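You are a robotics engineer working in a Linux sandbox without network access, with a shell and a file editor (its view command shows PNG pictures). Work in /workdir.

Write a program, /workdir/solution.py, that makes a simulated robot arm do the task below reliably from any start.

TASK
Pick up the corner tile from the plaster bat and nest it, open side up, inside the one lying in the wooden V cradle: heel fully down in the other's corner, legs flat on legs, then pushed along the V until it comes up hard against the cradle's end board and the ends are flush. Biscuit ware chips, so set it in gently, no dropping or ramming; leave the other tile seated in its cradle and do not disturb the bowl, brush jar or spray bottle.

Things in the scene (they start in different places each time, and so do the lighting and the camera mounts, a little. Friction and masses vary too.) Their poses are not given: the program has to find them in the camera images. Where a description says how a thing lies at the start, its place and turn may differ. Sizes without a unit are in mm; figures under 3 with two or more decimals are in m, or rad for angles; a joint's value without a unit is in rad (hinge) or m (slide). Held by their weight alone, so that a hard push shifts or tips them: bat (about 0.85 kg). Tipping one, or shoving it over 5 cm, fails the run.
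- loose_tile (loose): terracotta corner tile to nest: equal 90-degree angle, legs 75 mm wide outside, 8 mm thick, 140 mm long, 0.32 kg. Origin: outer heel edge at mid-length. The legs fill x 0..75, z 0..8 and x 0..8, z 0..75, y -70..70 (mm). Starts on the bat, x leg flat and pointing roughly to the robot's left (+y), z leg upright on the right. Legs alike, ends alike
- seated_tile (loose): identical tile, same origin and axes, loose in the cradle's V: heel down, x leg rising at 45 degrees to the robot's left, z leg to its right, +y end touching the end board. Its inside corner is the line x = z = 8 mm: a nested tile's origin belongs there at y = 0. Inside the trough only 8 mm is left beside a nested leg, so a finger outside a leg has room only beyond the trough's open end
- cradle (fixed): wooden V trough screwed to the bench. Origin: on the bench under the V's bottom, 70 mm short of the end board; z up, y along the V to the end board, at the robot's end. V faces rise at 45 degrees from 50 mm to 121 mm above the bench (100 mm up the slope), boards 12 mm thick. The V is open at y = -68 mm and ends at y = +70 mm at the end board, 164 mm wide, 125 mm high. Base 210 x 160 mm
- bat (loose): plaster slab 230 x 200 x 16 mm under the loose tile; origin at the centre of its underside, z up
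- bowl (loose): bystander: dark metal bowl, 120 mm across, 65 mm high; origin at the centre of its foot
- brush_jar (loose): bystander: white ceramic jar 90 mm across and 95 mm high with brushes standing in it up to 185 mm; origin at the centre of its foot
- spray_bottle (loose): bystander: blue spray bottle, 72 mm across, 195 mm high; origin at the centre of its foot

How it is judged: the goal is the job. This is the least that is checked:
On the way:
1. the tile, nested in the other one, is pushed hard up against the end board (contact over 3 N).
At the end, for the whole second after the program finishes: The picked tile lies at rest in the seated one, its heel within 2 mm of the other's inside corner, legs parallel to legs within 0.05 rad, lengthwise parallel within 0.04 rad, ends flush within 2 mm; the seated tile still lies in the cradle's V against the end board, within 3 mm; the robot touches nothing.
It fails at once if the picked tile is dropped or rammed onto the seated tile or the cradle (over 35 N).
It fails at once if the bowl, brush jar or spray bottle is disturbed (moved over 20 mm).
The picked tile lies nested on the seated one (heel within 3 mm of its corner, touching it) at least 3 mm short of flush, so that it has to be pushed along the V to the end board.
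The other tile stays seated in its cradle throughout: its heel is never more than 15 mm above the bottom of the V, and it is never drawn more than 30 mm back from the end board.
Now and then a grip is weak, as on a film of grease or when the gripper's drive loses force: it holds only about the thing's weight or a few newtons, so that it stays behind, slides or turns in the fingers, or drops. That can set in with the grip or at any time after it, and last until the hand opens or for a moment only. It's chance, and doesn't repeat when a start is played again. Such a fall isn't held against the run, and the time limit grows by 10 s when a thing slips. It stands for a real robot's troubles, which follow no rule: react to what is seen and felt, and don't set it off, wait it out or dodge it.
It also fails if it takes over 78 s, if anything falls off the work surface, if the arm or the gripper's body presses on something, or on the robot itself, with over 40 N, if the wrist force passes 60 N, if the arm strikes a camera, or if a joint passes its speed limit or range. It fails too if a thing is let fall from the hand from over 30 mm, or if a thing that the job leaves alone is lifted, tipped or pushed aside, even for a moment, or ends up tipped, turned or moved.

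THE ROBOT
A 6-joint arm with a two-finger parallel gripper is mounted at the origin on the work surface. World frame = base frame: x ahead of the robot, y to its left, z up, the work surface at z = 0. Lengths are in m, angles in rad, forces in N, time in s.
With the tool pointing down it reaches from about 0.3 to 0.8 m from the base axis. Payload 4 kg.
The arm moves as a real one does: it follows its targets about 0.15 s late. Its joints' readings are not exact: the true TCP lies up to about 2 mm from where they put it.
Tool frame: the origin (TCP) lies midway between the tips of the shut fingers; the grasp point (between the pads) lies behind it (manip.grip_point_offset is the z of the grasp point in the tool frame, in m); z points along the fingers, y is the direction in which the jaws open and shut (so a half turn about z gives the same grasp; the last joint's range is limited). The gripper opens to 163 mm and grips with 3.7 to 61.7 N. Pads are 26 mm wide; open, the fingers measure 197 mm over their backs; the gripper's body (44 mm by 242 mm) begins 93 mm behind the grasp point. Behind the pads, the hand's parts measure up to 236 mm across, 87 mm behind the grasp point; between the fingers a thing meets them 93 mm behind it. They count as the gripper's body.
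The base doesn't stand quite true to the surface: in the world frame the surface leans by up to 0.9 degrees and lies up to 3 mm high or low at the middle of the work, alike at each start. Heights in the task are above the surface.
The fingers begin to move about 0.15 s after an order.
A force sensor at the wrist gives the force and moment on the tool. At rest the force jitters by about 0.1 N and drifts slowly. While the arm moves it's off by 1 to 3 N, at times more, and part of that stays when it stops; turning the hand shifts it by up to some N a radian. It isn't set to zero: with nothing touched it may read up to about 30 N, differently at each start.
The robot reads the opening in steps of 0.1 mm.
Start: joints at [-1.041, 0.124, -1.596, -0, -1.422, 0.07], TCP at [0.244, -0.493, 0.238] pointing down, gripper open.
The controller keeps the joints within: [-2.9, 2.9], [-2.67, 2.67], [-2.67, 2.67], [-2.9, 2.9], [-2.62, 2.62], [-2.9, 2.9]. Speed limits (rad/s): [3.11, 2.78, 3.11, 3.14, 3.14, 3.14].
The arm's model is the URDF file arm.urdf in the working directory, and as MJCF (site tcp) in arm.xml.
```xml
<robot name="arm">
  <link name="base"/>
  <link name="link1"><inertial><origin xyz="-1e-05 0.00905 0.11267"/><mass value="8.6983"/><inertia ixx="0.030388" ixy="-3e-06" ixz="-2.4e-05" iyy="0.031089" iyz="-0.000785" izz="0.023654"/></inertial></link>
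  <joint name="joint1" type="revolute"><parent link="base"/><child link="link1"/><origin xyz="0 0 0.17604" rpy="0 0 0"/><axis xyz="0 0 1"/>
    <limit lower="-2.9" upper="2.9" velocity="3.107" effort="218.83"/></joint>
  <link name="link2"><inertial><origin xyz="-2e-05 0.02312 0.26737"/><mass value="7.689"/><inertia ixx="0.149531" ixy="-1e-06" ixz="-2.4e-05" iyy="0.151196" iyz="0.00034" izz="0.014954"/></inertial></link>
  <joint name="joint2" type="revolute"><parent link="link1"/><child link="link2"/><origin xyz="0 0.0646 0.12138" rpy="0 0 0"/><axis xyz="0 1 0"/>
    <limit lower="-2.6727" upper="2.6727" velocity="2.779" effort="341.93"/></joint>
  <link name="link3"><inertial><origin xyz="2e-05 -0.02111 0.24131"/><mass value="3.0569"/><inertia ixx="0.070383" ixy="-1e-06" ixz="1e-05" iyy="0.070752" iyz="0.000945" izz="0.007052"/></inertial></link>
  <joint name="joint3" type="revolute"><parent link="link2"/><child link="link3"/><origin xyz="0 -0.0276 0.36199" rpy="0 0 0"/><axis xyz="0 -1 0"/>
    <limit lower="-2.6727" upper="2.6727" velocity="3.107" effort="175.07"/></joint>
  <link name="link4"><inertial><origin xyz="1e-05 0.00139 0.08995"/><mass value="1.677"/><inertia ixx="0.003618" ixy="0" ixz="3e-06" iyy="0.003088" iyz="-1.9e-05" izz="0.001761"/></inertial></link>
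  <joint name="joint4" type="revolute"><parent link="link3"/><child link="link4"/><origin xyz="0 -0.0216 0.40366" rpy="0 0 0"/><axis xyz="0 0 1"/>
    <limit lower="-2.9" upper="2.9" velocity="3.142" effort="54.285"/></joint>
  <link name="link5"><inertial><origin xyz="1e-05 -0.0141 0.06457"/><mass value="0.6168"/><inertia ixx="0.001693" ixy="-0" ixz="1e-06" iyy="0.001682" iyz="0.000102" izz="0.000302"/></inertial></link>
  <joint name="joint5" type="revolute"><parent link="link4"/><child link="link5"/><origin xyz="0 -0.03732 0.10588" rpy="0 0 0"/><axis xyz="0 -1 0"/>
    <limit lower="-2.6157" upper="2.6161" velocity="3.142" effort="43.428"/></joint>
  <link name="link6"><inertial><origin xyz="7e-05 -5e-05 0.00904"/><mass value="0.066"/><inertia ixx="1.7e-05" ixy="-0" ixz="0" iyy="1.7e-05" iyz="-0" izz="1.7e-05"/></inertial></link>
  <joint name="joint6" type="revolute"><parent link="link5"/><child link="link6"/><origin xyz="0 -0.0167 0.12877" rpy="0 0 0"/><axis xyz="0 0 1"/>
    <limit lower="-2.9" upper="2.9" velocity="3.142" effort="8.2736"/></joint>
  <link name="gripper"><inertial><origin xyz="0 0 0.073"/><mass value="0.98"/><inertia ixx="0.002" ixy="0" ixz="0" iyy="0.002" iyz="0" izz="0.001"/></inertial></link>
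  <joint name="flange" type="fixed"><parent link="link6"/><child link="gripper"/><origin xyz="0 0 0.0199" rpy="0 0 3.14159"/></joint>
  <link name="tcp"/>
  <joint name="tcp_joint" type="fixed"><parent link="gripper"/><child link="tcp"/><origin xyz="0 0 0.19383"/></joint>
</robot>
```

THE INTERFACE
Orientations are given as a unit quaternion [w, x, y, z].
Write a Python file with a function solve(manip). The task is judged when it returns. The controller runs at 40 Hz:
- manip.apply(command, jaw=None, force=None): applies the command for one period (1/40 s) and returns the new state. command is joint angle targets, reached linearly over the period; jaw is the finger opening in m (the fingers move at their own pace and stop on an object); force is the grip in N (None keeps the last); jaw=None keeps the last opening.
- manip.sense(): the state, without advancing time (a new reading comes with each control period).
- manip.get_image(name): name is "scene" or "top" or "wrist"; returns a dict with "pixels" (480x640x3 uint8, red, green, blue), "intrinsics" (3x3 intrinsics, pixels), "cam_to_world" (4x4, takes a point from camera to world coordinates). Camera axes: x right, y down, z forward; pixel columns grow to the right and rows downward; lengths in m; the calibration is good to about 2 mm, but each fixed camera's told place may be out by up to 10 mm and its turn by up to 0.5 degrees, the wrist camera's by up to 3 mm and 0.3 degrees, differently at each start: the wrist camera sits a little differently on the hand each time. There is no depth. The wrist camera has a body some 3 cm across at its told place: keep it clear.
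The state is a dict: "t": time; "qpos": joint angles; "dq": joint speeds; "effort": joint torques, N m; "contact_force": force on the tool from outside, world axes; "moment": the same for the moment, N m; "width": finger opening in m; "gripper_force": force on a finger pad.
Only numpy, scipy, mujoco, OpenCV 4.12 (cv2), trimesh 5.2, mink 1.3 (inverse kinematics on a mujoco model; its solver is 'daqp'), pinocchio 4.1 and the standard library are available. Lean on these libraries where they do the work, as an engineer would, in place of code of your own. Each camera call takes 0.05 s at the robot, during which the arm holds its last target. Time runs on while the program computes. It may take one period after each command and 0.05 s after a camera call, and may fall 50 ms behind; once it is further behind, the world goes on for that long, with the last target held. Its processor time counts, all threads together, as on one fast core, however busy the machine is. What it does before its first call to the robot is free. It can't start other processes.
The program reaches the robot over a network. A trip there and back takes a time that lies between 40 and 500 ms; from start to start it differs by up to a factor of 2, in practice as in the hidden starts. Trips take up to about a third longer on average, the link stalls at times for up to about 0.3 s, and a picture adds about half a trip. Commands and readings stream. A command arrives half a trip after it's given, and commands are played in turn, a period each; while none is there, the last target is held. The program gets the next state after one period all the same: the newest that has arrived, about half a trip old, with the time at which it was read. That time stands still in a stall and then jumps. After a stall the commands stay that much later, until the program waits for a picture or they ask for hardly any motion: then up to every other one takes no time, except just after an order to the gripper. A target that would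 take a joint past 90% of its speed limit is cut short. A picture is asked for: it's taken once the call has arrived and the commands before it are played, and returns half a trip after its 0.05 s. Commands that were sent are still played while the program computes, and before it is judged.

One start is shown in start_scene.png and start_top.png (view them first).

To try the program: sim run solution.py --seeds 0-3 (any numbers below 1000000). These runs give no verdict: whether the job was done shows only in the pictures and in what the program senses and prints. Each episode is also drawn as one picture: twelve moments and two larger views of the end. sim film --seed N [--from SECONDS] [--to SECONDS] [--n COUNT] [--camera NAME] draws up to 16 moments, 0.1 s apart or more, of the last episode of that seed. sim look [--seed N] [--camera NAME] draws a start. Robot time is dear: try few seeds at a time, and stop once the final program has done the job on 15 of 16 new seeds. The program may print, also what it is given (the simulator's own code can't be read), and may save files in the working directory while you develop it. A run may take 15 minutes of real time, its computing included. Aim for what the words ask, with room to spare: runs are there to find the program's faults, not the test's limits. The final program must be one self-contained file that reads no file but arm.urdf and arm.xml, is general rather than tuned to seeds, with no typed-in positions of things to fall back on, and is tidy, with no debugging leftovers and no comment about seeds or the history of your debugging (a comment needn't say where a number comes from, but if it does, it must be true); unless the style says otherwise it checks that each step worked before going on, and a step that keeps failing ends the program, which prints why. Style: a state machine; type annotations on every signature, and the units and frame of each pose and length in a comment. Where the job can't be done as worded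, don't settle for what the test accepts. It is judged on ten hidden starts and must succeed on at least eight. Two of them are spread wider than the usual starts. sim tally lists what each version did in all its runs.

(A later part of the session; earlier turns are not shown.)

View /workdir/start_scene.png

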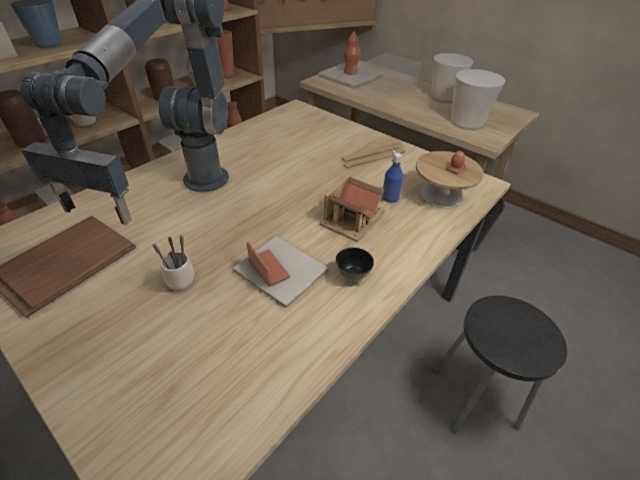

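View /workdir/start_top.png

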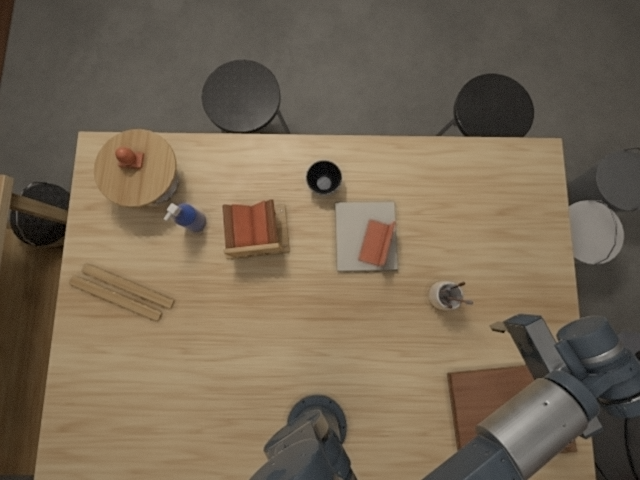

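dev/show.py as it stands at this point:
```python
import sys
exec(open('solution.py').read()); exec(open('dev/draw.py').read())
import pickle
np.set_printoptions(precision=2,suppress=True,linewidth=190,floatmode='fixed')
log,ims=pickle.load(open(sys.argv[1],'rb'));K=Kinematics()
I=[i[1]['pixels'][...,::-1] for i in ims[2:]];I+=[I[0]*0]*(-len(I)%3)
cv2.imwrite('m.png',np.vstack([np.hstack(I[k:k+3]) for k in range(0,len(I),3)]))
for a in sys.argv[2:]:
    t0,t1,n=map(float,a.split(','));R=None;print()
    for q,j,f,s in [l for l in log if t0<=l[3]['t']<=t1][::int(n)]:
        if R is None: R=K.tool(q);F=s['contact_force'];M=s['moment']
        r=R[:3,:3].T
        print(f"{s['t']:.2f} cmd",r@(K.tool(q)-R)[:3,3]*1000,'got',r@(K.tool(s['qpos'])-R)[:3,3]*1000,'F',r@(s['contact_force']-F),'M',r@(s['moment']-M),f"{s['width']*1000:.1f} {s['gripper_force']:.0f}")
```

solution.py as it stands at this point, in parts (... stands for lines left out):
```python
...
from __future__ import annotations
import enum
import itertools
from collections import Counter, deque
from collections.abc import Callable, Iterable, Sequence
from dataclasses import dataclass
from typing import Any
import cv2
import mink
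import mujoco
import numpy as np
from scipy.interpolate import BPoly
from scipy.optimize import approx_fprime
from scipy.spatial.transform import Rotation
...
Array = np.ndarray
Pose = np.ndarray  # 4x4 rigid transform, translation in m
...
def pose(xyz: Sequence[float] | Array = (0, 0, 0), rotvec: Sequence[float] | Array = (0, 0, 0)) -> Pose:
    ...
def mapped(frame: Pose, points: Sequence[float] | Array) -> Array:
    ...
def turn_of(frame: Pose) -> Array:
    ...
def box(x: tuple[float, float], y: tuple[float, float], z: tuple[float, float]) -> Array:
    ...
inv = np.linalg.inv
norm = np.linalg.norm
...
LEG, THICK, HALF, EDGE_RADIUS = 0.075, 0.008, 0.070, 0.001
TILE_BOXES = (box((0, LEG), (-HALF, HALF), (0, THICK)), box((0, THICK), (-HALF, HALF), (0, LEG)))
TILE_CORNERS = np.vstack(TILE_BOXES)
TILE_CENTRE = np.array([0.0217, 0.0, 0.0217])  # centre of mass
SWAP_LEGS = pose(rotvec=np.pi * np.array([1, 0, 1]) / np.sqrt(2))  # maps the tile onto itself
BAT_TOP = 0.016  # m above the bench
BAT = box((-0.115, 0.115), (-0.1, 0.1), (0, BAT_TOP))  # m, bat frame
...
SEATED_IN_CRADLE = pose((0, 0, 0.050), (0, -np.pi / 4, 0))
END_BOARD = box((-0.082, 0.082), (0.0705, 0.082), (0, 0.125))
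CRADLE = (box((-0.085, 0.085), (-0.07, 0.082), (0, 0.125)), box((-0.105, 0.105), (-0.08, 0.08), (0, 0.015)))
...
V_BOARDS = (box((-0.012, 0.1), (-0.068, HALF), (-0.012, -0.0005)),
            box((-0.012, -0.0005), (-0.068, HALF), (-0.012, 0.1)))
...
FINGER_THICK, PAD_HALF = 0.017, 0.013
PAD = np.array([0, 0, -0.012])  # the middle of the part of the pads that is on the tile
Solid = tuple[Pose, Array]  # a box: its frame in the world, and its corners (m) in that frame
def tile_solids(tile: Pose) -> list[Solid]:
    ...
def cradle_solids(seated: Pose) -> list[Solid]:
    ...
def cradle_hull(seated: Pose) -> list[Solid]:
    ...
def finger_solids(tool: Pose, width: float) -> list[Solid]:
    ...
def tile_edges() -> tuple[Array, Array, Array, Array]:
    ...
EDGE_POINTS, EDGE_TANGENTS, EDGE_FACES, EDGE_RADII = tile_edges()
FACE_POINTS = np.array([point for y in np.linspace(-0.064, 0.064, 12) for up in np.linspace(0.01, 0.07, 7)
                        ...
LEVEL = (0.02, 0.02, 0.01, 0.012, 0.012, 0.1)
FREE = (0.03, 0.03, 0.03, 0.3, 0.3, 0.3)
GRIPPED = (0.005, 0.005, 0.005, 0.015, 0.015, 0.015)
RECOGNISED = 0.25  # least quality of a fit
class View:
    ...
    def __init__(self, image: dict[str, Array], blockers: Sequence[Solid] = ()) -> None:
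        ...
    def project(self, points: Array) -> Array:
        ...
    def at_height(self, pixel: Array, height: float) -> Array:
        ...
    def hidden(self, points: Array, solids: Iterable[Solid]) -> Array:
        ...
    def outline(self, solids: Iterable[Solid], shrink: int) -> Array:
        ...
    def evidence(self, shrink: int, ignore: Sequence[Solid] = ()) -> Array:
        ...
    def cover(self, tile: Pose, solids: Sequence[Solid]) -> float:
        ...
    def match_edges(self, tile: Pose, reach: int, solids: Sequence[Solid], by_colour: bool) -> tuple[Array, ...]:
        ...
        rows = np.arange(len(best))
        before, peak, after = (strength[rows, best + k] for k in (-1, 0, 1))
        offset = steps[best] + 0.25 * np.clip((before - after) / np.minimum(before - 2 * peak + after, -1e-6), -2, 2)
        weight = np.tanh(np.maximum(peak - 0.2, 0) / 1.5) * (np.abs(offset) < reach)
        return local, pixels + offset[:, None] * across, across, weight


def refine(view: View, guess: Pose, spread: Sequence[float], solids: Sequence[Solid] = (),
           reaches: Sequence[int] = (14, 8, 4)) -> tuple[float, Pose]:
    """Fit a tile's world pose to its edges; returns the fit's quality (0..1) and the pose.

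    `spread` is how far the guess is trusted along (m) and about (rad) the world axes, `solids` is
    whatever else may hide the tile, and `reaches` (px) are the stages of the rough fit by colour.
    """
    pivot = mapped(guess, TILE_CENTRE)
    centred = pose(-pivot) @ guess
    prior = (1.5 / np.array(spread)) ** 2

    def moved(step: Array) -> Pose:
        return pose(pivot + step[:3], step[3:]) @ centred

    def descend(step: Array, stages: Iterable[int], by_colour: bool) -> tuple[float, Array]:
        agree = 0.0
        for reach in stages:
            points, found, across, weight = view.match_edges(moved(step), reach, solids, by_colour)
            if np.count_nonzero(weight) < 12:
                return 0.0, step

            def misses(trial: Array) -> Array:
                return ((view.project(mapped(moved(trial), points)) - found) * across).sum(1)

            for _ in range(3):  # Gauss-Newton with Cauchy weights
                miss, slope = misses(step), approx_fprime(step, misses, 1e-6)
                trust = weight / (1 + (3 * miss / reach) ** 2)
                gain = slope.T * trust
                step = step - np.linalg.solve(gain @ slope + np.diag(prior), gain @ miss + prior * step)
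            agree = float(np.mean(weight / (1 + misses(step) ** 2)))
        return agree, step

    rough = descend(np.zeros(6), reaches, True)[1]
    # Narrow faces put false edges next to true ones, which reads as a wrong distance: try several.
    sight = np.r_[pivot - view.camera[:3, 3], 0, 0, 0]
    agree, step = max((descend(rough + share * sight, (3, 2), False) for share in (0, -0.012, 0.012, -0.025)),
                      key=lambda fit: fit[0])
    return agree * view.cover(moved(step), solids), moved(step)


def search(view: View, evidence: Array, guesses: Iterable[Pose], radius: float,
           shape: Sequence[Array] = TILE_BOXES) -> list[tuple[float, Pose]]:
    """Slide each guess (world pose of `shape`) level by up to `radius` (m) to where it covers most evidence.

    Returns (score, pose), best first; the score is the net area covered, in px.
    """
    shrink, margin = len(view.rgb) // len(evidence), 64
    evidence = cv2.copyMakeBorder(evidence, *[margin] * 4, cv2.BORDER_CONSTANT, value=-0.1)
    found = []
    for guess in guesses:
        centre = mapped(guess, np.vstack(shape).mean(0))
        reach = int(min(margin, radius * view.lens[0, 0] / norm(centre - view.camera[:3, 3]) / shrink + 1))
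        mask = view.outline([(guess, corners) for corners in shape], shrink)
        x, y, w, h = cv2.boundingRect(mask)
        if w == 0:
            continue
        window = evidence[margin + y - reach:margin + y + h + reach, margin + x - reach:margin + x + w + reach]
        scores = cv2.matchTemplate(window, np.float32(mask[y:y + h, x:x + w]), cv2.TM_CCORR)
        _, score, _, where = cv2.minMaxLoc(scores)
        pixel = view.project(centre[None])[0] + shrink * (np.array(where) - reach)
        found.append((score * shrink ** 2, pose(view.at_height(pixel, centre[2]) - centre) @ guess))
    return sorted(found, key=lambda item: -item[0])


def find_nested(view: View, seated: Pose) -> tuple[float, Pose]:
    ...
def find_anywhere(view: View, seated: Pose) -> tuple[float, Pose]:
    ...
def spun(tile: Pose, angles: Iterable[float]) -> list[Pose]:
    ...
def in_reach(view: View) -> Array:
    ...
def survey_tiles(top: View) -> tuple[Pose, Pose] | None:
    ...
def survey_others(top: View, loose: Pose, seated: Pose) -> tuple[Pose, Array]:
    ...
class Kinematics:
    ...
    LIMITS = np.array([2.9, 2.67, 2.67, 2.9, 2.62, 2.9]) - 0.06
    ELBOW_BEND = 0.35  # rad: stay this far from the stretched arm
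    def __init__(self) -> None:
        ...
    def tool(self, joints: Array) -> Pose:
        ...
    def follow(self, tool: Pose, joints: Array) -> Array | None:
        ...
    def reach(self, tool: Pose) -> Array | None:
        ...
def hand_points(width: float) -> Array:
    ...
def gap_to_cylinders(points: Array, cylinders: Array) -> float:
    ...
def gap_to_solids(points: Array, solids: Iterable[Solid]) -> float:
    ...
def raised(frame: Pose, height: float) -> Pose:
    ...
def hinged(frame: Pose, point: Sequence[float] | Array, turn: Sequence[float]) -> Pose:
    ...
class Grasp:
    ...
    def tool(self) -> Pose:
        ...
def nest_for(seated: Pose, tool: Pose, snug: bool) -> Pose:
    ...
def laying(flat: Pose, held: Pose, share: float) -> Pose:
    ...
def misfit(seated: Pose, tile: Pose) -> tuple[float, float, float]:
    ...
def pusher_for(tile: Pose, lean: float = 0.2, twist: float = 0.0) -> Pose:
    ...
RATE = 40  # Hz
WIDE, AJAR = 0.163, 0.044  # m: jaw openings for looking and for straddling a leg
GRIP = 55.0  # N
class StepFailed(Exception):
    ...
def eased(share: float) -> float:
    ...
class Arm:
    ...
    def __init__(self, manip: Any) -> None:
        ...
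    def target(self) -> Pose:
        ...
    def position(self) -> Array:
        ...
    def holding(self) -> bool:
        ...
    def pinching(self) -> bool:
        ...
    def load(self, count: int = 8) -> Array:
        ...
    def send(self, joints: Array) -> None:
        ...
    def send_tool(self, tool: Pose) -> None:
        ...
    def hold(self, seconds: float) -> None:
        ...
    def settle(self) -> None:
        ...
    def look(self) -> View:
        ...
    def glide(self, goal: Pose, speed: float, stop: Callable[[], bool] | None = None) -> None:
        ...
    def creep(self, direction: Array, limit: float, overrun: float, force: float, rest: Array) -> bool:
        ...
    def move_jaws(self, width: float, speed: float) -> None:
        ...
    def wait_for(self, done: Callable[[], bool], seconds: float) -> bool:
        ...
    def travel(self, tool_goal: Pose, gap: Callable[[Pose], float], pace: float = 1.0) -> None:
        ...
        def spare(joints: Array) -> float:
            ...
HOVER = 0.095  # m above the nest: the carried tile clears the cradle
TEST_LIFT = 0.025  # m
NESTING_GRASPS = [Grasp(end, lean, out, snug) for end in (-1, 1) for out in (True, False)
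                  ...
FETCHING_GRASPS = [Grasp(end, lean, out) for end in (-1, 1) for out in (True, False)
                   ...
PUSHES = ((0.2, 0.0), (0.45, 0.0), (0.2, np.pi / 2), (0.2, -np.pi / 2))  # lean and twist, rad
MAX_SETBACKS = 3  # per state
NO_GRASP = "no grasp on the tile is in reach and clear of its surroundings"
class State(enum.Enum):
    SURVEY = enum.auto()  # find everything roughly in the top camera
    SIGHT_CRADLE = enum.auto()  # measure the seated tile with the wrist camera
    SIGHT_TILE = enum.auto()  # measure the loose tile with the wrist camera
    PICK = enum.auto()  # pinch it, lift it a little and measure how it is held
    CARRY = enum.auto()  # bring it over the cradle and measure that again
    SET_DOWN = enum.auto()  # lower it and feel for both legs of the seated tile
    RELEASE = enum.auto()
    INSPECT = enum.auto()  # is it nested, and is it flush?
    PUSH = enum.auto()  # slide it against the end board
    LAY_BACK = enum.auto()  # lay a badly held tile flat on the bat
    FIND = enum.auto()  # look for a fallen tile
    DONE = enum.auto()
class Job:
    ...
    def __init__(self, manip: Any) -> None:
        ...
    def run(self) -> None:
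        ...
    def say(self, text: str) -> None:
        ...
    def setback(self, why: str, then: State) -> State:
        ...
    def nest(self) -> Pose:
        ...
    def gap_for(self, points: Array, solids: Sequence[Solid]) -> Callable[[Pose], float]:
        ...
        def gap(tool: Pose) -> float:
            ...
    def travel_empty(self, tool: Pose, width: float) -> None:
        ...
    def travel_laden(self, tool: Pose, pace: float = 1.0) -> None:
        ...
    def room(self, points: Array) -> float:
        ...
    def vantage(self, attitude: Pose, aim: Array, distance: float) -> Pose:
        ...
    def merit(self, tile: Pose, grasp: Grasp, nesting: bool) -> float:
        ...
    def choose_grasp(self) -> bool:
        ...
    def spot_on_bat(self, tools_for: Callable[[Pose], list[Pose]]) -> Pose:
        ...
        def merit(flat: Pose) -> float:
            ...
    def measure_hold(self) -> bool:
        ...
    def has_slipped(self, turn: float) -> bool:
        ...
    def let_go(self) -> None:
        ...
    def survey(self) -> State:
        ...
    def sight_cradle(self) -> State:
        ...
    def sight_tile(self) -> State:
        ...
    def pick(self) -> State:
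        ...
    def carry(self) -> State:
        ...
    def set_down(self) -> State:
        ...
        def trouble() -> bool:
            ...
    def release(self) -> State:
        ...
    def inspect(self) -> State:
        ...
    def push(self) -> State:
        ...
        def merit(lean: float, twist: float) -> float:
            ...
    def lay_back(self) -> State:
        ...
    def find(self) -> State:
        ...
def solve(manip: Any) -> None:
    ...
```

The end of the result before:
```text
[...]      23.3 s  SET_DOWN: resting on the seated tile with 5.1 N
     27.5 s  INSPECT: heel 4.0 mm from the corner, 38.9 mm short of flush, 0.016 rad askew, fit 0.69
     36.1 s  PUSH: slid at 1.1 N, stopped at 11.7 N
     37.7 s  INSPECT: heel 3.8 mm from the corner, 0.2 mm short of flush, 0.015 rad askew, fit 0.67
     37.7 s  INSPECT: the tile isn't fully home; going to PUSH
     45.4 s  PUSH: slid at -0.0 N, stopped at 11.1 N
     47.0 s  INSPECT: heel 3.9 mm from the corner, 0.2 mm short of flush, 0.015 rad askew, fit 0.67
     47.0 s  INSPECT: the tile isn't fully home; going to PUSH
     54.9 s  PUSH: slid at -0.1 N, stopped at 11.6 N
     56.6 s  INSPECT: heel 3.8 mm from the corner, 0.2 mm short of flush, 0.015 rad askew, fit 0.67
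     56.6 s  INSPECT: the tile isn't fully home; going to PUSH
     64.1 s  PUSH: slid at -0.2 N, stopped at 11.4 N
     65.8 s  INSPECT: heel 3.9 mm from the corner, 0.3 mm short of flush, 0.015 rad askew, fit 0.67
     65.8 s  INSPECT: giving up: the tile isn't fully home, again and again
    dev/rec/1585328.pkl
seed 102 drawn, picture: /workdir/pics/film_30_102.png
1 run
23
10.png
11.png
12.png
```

```bash
cd /workdir && cat > dev/t5.py <<'E'
exec(open('solution.py').read()); exec(open('dev/draw.py').read())
import pickle,sys
np.set_printoptions(precision=4,suppress=True,linewidth=170)
log,ims=pickle.load(open(sys.argv[1],'rb'))
class M:
    def __init__(s): s.q=np.array([-1.041,.124,-1.596,0,-1.422,.07]);s.t=0;s.w=.163;s.i=0
    def sense(s): return dict(t=s.t,qpos=s.q,dq=s.q*0,width=s.w,contact_force=np.zeros(3),moment=np.zeros(3),gripper_force=50)
    def apply(s,q,jaw,force): s.q=q;s.t+=.025;s.w=jaw;return s.sense()
    def get_image(s,n): s.i+=1;return ims[s.i-1][1]
m=M();j=Job(m);j.survey();g=j.seated;j.sight_cradle()
print(g,j.seated@inv(SEATED_IN_CRADLE))
m.i=2;v=j.arm.look();m.i=len(ims)-1;w=j.arm.look();q,t=find_nested(w,j.seated);print(inv(j.seated)@t)
c=lambda im:im[3*110:3*470,3*120:3*500]
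raw=lambda k:cv2.resize(ims[k][1]['pixels'][...,::-1],None,fx=3,fy=3,interpolation=cv2.INTER_CUBIC)
cv2.imwrite('m.png',np.hstack([c(raw(2)),c(draw(v,[j.seated],cradle_solids(j.seated),3))]))
cv2.imwrite('m1.png',np.hstack([c(raw(-1)),c(draw(w,[t],cradle_solids(j.seated),3))]))
E
python dev/t5.py dev/rec/1585328.pkl
```

View /workdir/m.png

View /workdir/m1.png

```text
  2.9 s  SURVEY: seated tile at [0.445 0.149 0.045] m, fit 0.53
[[ 0.1057 -0.9888 -0.1057  0.4559]
 [ 0.6992  0.1494 -0.6992  0.1588]
 [ 0.7071  0.      0.7071  0.05  ]
 [ 0.      0.      0.      1.    ]] [[ 0.1122 -0.9937  0.0004  0.4448]
 [ 0.9937  0.1122 -0.0003  0.1486]
 [ 0.0002  0.0005  1.     -0.0049]
 [ 0.      0.      0.      1.    ]]
[[ 0.9999 -0.0037  0.0137  0.0101]
 [ 0.0036  1.      0.0041 -0.0003]
 [-0.0137 -0.004   0.9999  0.0048]
 [ 0.      0.      0.      1.    ]]
```

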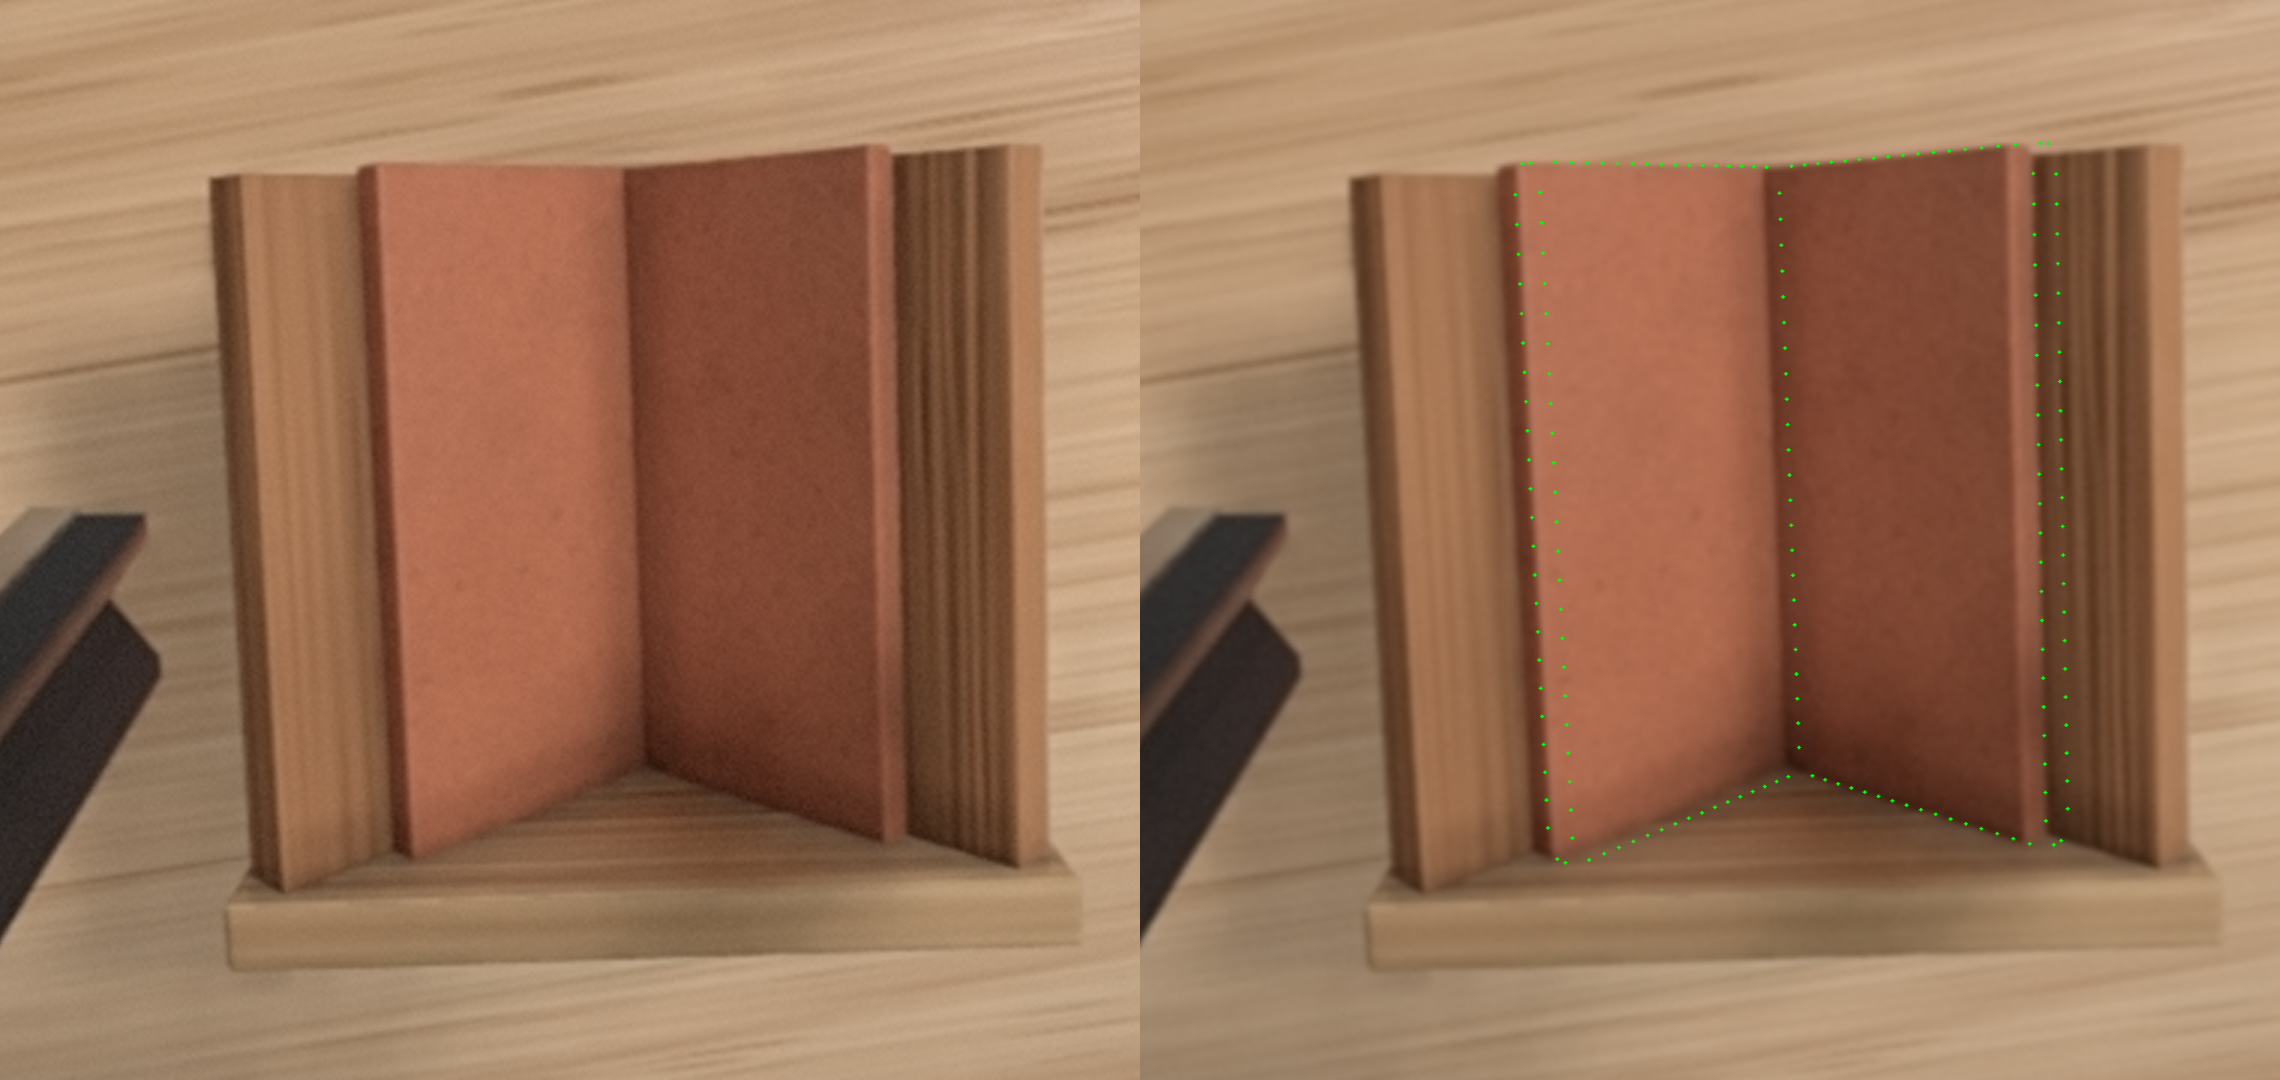

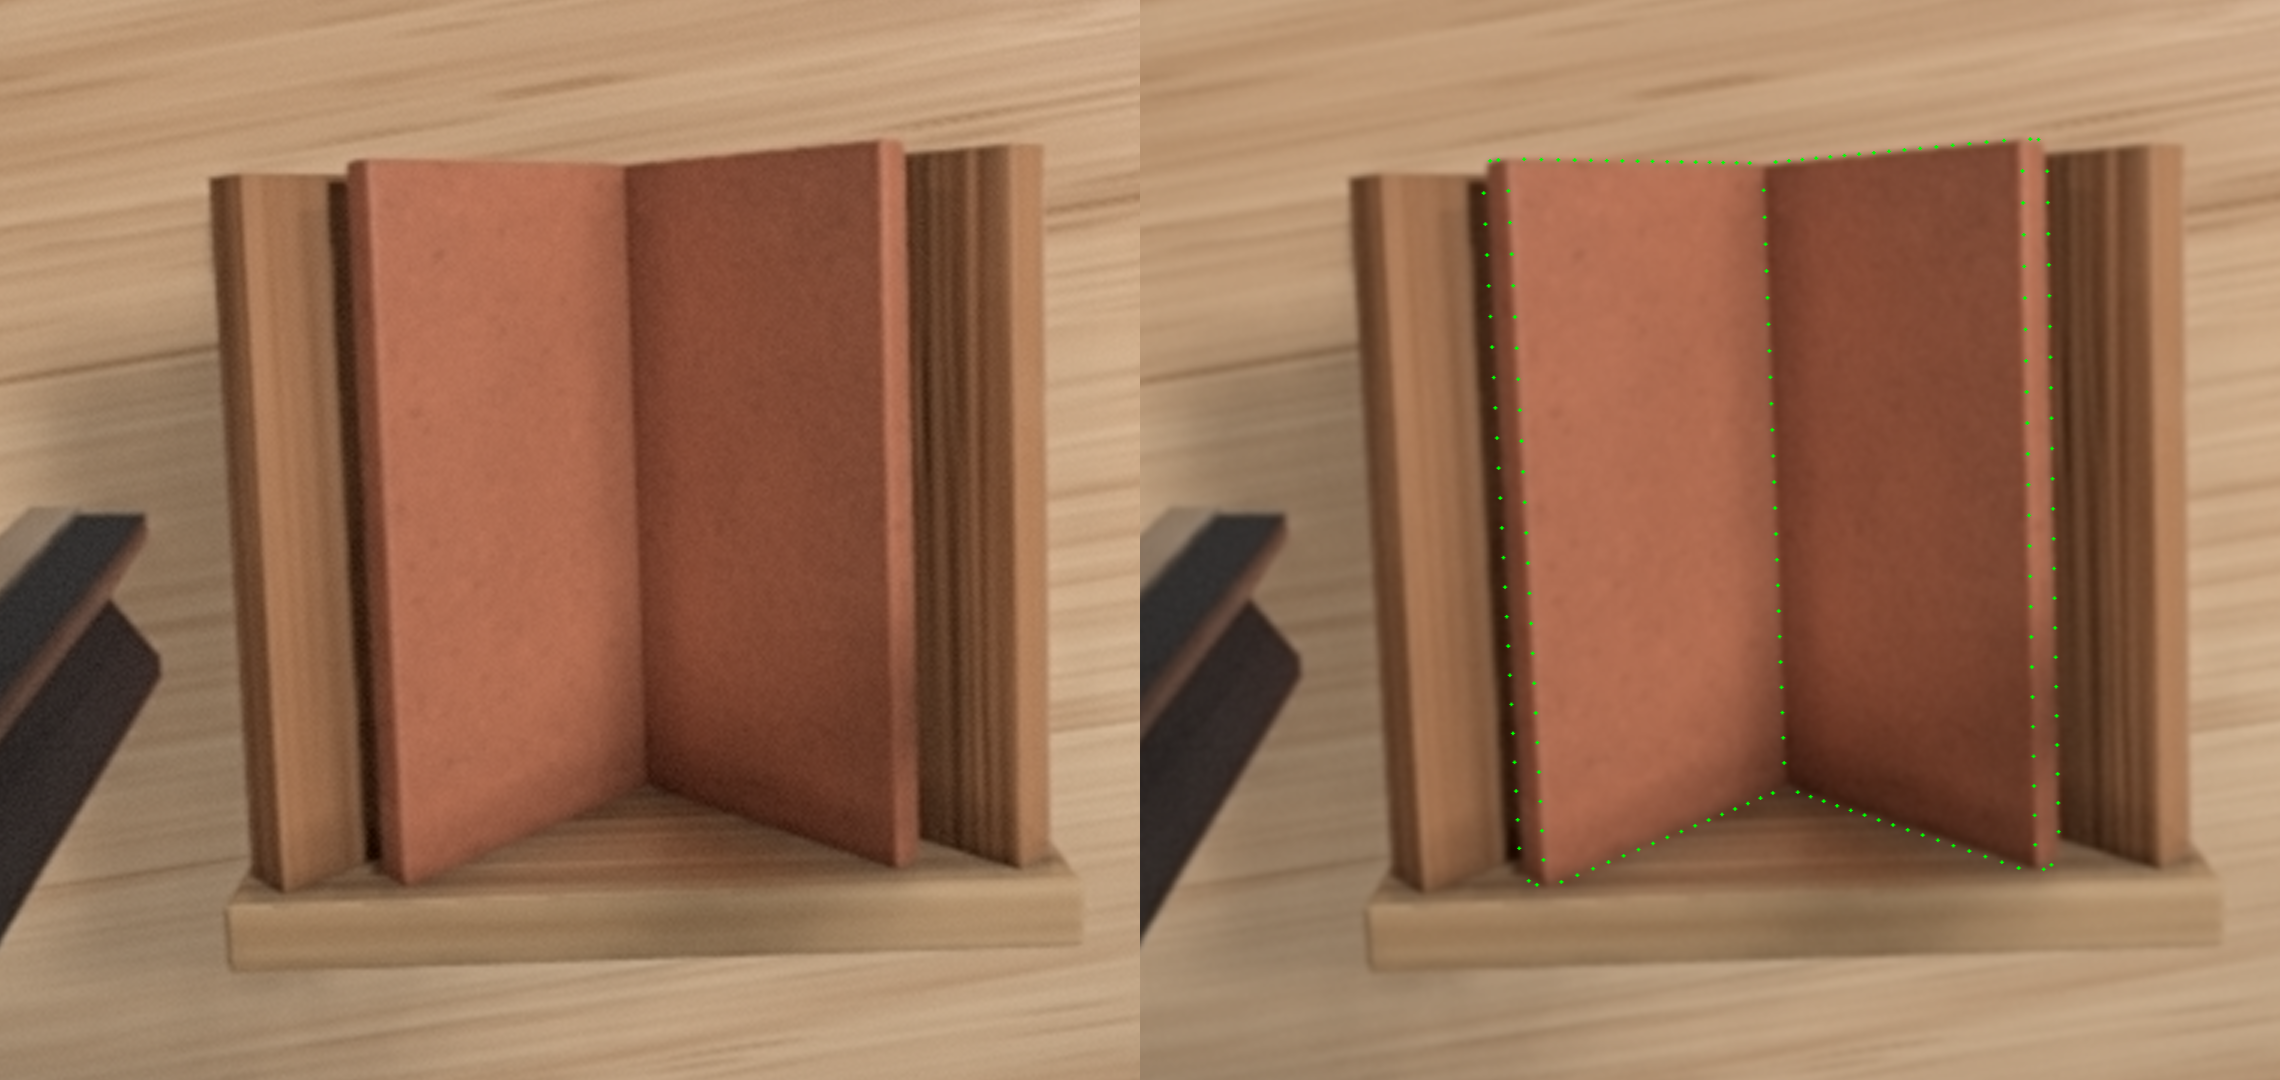

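```bash
cd /workdir && cat dev/bench.py; cat > dev/t6.py <<'E'
exec(open('dev/t5.py').read().split("c=lambda")[0])
r=v.redness;red,green,blue=cv2.split(cv2.log(v.rgb+4))
print('cols',np.arange(230,250));y=300
for nm,a in (('redness',r),('r-g',red-green),('g-b',green-blue),('R',v.rgb[...,0])):
    print(nm,a[y-5:y+5,232:262:2].mean(0).round(2),a[y-5:y+5,404:440:2].mean(0).round(2))
f=lambda a:cv2.resize(np.uint8(np.clip(a,0,1)*255)[110:470,120:500],None,fx=2,fy=2)
cv2.imwrite('m.png',np.hstack([f(r*2+.2),f(v.evidence(1)/2+.5)]))
E
python dev/t6.py dev/rec/1585328.pkl; python - <<'E'
import pickle,glob
for f in sorted(glob.glob('/workdir/dev/rec/*.pkl')):
    l,i=pickle.load(open(f,'rb'));print(f,len(l),[n[0][0] for n in i])
E
```

View /workdir/m.png

```text
exec(open('solution.py').read()); exec(open('dev/draw.py').read())
import pickle,glob,time,sys
np.set_printoptions(precision=1,suppress=True,linewidth=190,floatmode='fixed',sign=' ')
K=Kinematics()
def V(e): return View(e[1],finger_solids(K.tool(e[2]['qpos']),e[2]['width']))
R=[]
for f in sorted(glob.glob('dev/rec/*.pkl'))[1:]:
    log,ims=pickle.load(open(f,'rb'))
    if len(ims)==8: R.append((f,survey_tiles(View(ims[1][1])),[V(e) for e in ims[2:]]))
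def run():
  for f,(lo,se),v in R:
    g=search(v[0],v[0].evidence(4),spun(se,np.arange(-.2,.21,.05)),.04)[0][1];S,a=refine(v[0],g,LEVEL,cradle_solids)
    sp=np.ptp([refine(v[0],pose(d)@g,LEVEL,cradle_solids)[0][:3,3] for d in ((0,0,.006),(.003,0,-.012),(0,.003,-.005))]+[S[:3,3]],axis=0).max()
    lo=pose(np.r_[(S-se)[:2,3],0])@lo;g=search(v[1],v[1].evidence(4),spun(lo,np.arange(-.25,.26,.05)),.04)[0][1];L,al=refine(v[1],g,LEVEL,nothing)
    o=[refine(v[i],S@pose((.008,y,.008)),LEVEL,lambda _:cradle_solids(S)) for i,y in ((4,-.038),(5,0))]
    print(f[-11:],f'z {S[2,3]*1000:.1f} {a:.2f} sp {sp*1000:.1f} loose {L[2,3]*1000:.1f} {al:.2f}',L[2,:2]*1000,*[f'{(inv(S)@T)[:3,3]*1000} {b:.2f}' for T,b in o])
if len(sys.argv)>1:
  for EDGE_RADIUS,CS,LS,WS in ((0,.04,15,2),(.001,.04,15,2),(.0016,.04,15,2),(.001,.08,15,2),(.001,1,15,2),(.001,.08,15,1)):
    EDGE_POINTS, EDGE_TANGENTS, EDGE_FACES, EDGE_RADII = tile_edges();print(EDGE_RADIUS,CS,LS,WS);run()
else: run()
  2.9 s  SURVEY: seated tile at [0.445 0.149 0.045] m, fit 0.53
[[ 0.1057 -0.9888 -0.1057  0.4559]
 [ 0.6992  0.1494 -0.6992  0.1588]
 [ 0.7071  0.      0.7071  0.05  ]
 [ 0.      0.      0.      1.    ]] [[ 0.1122 -0.9937  0.0004  0.4448]
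 [ 0.9937  0.1122 -0.0003  0.1486]
 [ 0.0002  0.0005  1.     -0.0049]
 [ 0.      0.      0.      1.    ]]
[[ 0.9999 -0.0037  0.0137  0.0101]
 [ 0.0036  1.      0.0041 -0.0003]
 [-0.0137 -0.004   0.9999  0.0048]
 [ 0.      0.      0.      1.    ]]
cols [230 231 232 233 234 235 236 237 238 239 240 241 242 243 244 245 246 247 248 249]
redness [0.08 0.07 0.07 0.08 0.08 0.09 0.12 0.19 0.27 0.29 0.25 0.23 0.24 0.24 0.24] [0.29 0.29 0.29 0.29 0.25 0.24 0.25 0.23 0.21 0.17 0.14 0.12 0.12 0.11 0.11 0.1  0.1  0.11]
r-g [0.33 0.33 0.34 0.36 0.36 0.34 0.36 0.49 0.58 0.59 0.47 0.43 0.46 0.47 0.47] [0.54 0.54 0.55 0.55 0.47 0.45 0.46 0.44 0.48 0.49 0.44 0.43 0.43 0.45 0.39 0.38 0.44 0.43]
g-b [0.33 0.33 0.35 0.36 0.35 0.32 0.31 0.39 0.39 0.37 0.27 0.24 0.27 0.28 0.28] [0.31 0.31 0.32 0.32 0.26 0.26 0.27 0.26 0.33 0.42 0.38 0.39 0.4  0.44 0.37 0.36 0.44 0.43]
R [156.8  153.92 146.27 138.32 135.41 136.12 127.05 100.95  96.75 108.2  148.71 177.96 177.01 176.57 178.84] [122.27 121.35 119.84 124.24 148.46 159.33 153.59 145.18 112.12  94.92 102.38 104.87 103.76  99.55 113.75 115.18  97.95  98.2 ]
/workdir/dev/rec/1426983.pkl 1266 ['w', 't', 'w', 'w', 'w', 'w', 'w', 'w']
/workdir/dev/rec/1445472.pkl 1280 ['w', 't', 'w', 'w', 'w', 'w', 'w', 'w']
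/workdir/dev/rec/1445581.pkl 1310 ['w', 't', 'w', 'w', 'w', 'w', 'w', 'w']
/workdir/dev/rec/1445632.pkl 1341 ['w', 't', 'w', 'w', 'w', 'w', 'w', 'w']
/workdir/dev/rec/1445700.pkl 1429 ['w', 't', 'w', 'w', 'w', 'w', 'w', 'w']
/workdir/dev/rec/1483238.pkl 1392 ['w', 't', 'w', 'w', 'w', 'w', 'w', 'w']
/workdir/dev/rec/1485278.pkl 1404 ['w', 't', 'w', 'w', 'w', 'w', 'w', 'w']
/workdir/dev/rec/1487374.pkl 1427 ['w', 't', 'w', 'w', 'w', 'w', 'w', 'w']
/workdir/dev/rec/1489663.pkl 1356 ['w', 't', 'w', 'w', 'w', 'w', 'w', 'w']
/workdir/dev/rec/1496672.pkl 1805 ['w', 't', 'w', 'w', 'w', 'w', 'w', 'w', 'w', 'w']
/workdir/dev/rec/1500133.pkl 1806 ['w', 't', 'w', 'w', 'w', 'w', 'w', 'w', 'w', 'w', 'w', 'w']
/workdir/dev/rec/1503923.pkl 1980 ['w', 't', 'w', 'w', 'w', 'w', 'w', 'w', 'w', 'w', 'w', 'w']
/workdir/dev/rec/1516994.pkl 2108 ['w', 't', 'w', 'w', 'w', 'w', 'w', 'w', 'w', 'w', 'w', 'w']
/workdir/dev/rec/1522092.pkl 2642 ['w', 't', 'w', 'w', 'w', 'w', 'w', 'w', 'w', 'w', 'w', 'w', 'w']
/workdir/dev/rec/1527391.pkl 2690 ['w', 't', 'w', 'w', 'w', 'w', 'w', 'w', 'w', 'w', 'w', 'w', 'w']
/workdir/dev/rec/1532820.pkl 2864 ['w', 't', 'w', 'w', 'w', 'w', 'w', 'w', 'w', 'w', 'w', 'w', 'w', 'w', 'w']
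/workdir/dev/rec/1548872.pkl 1259 ['w', 't', 'w', 'w', 'w', 'w', 'w', 'w']
/workdir/dev/rec/1551450.pkl 1428 ['w', 't', 'w', 'w', 'w', 'w', 'w', 'w']
/workdir/dev/rec/1554069.pkl 1705 ['w', 't', 'w', 'w', 'w', 'w', 'w', 'w', 'w']
/workdir/dev/rec/1562028.pkl 2114 ['w', 't', 'w', 'w', 'w', 'w', 'w', 'w', 'w', 'w', 'w', 'w']
/workdir/dev/rec/1564037.pkl 777 ['w', 't', 'w', 'w', 'w', 'w', 'w', 'w', 'w', 'w', 'w']
/workdir/dev/rec/1574360.pkl 1906 ['w', 't', 'w', 'w', 'w', 'w', 'w', 'w', 'w', 'w', 'w', 'w', 'w']
/workdir/dev/rec/1585328.pkl 2501 ['w', 't', 'w', 'w', 'w', 'w', 'w', 'w', 'w', 'w', 'w']
```

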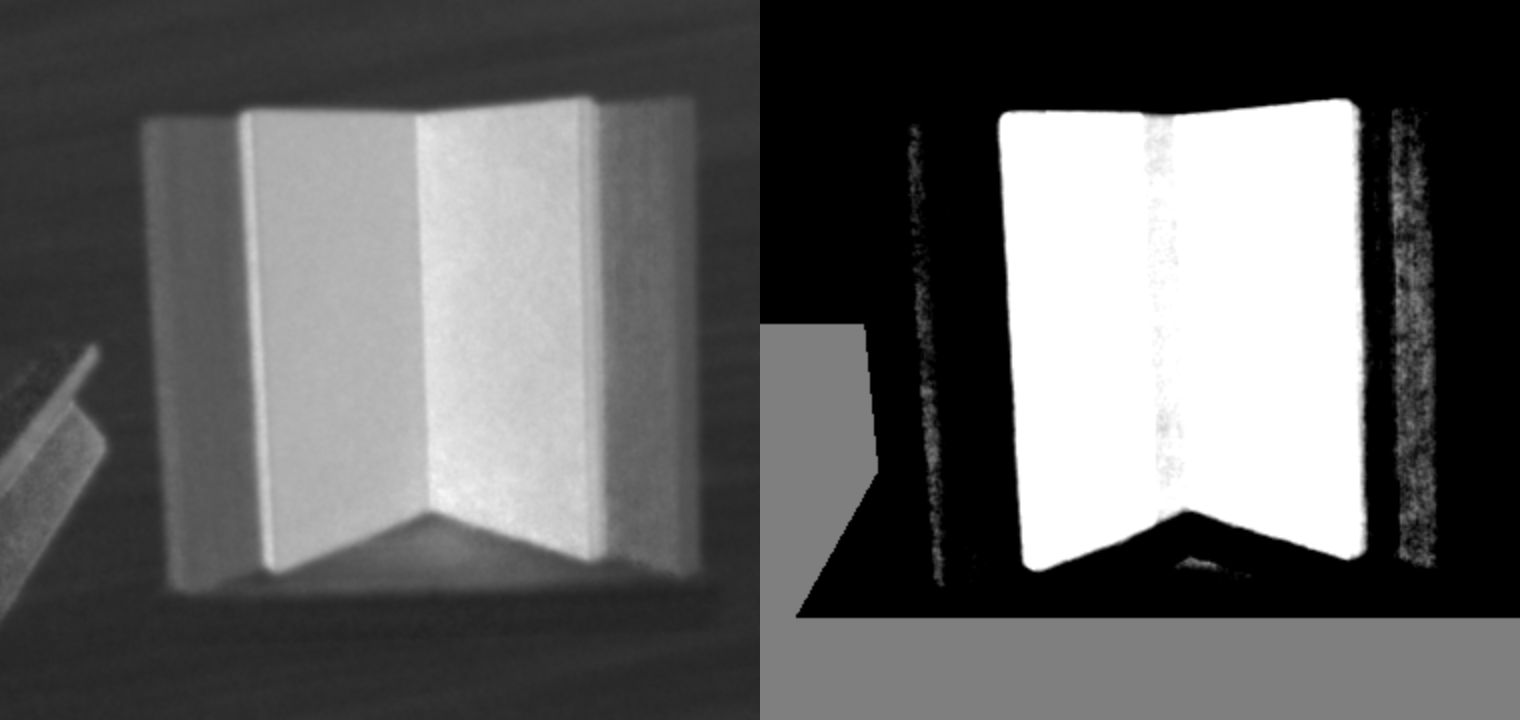

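```bash
cd /workdir && cat > dev/t7.py <<'E'
exec(open('dev/t5.py').read().split("c=lambda")[0])
src=open('solution.py').read()
a=src.index('def refine');b=src.index('def search')
exec(src[a:b].replace("    # Narrow faces","    print('rough',moved(rough)[:3,3],rough[3:])\n    # Narrow").replace("        return agree, step","        print('   ',by_colour,agree,moved(step)[:3,3]);return agree, step"))
ev=v.evidence(4)
gs=search(v,ev,spun(g,np.arange(-.2,.21,.05)),.04)
print([(round(s),G[:3,3]) for s,G in gs[:2]])
refine(v,gs[0][1],LEVEL,cradle_solids(gs[0][1]))
T=t@pose((-THICK,0,-THICK));print('truth',T[:3,3]);refine(v,T,LEVEL,cradle_solids(T))
cv2.imwrite('m.png',np.hstack([cv2.cvtColor(cv2.resize(np.uint8(ev*127+128),(640,480),interpolation=0),cv2.COLOR_GRAY2BGR),draw(v,[gs[0][1]],(),1)]))
E
python dev/t7.py dev/rec/1585328.pkl | tail -18
```

View /workdir/m.png

```text
[[ 0.9999 -0.0037  0.0137  0.0101]
 [ 0.0036  1.      0.0041 -0.0003]
 [-0.0137 -0.004   0.9999  0.0048]
 [ 0.      0.      0.      1.    ]]
[(31373, array([0.4471, 0.1523, 0.05  ])), (31205, array([0.4445, 0.1527, 0.05  ]))]
    True 0.4446896987922671 [0.4442 0.1489 0.0498]
rough [0.4442 0.1489 0.0498] [-0.      0.0015 -0.0141]
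    False 0.5043230704607601 [0.4448 0.1486 0.0451]
    False 0.5337221367233802 [0.4448 0.1485 0.0451]
    False 0.5067589395531632 [0.4448 0.1486 0.0452]
    False 0.43944132456223467 [0.444  0.1497 0.0616]
truth [0.4455 0.1521 0.0443]
    True 0.6413306101161896 [0.4451 0.1519 0.0426]
rough [0.4451 0.1519 0.0426] [0.0058 0.0013 0.0006]
    False 0.6610398889490023 [0.4455 0.1519 0.044 ]
    False 0.6668058060091481 [0.4455 0.1518 0.0439]
    False 0.6647457337023598 [0.4455 0.1519 0.044 ]
    False 0.6657162607484192 [0.4455 0.1518 0.0439]
```

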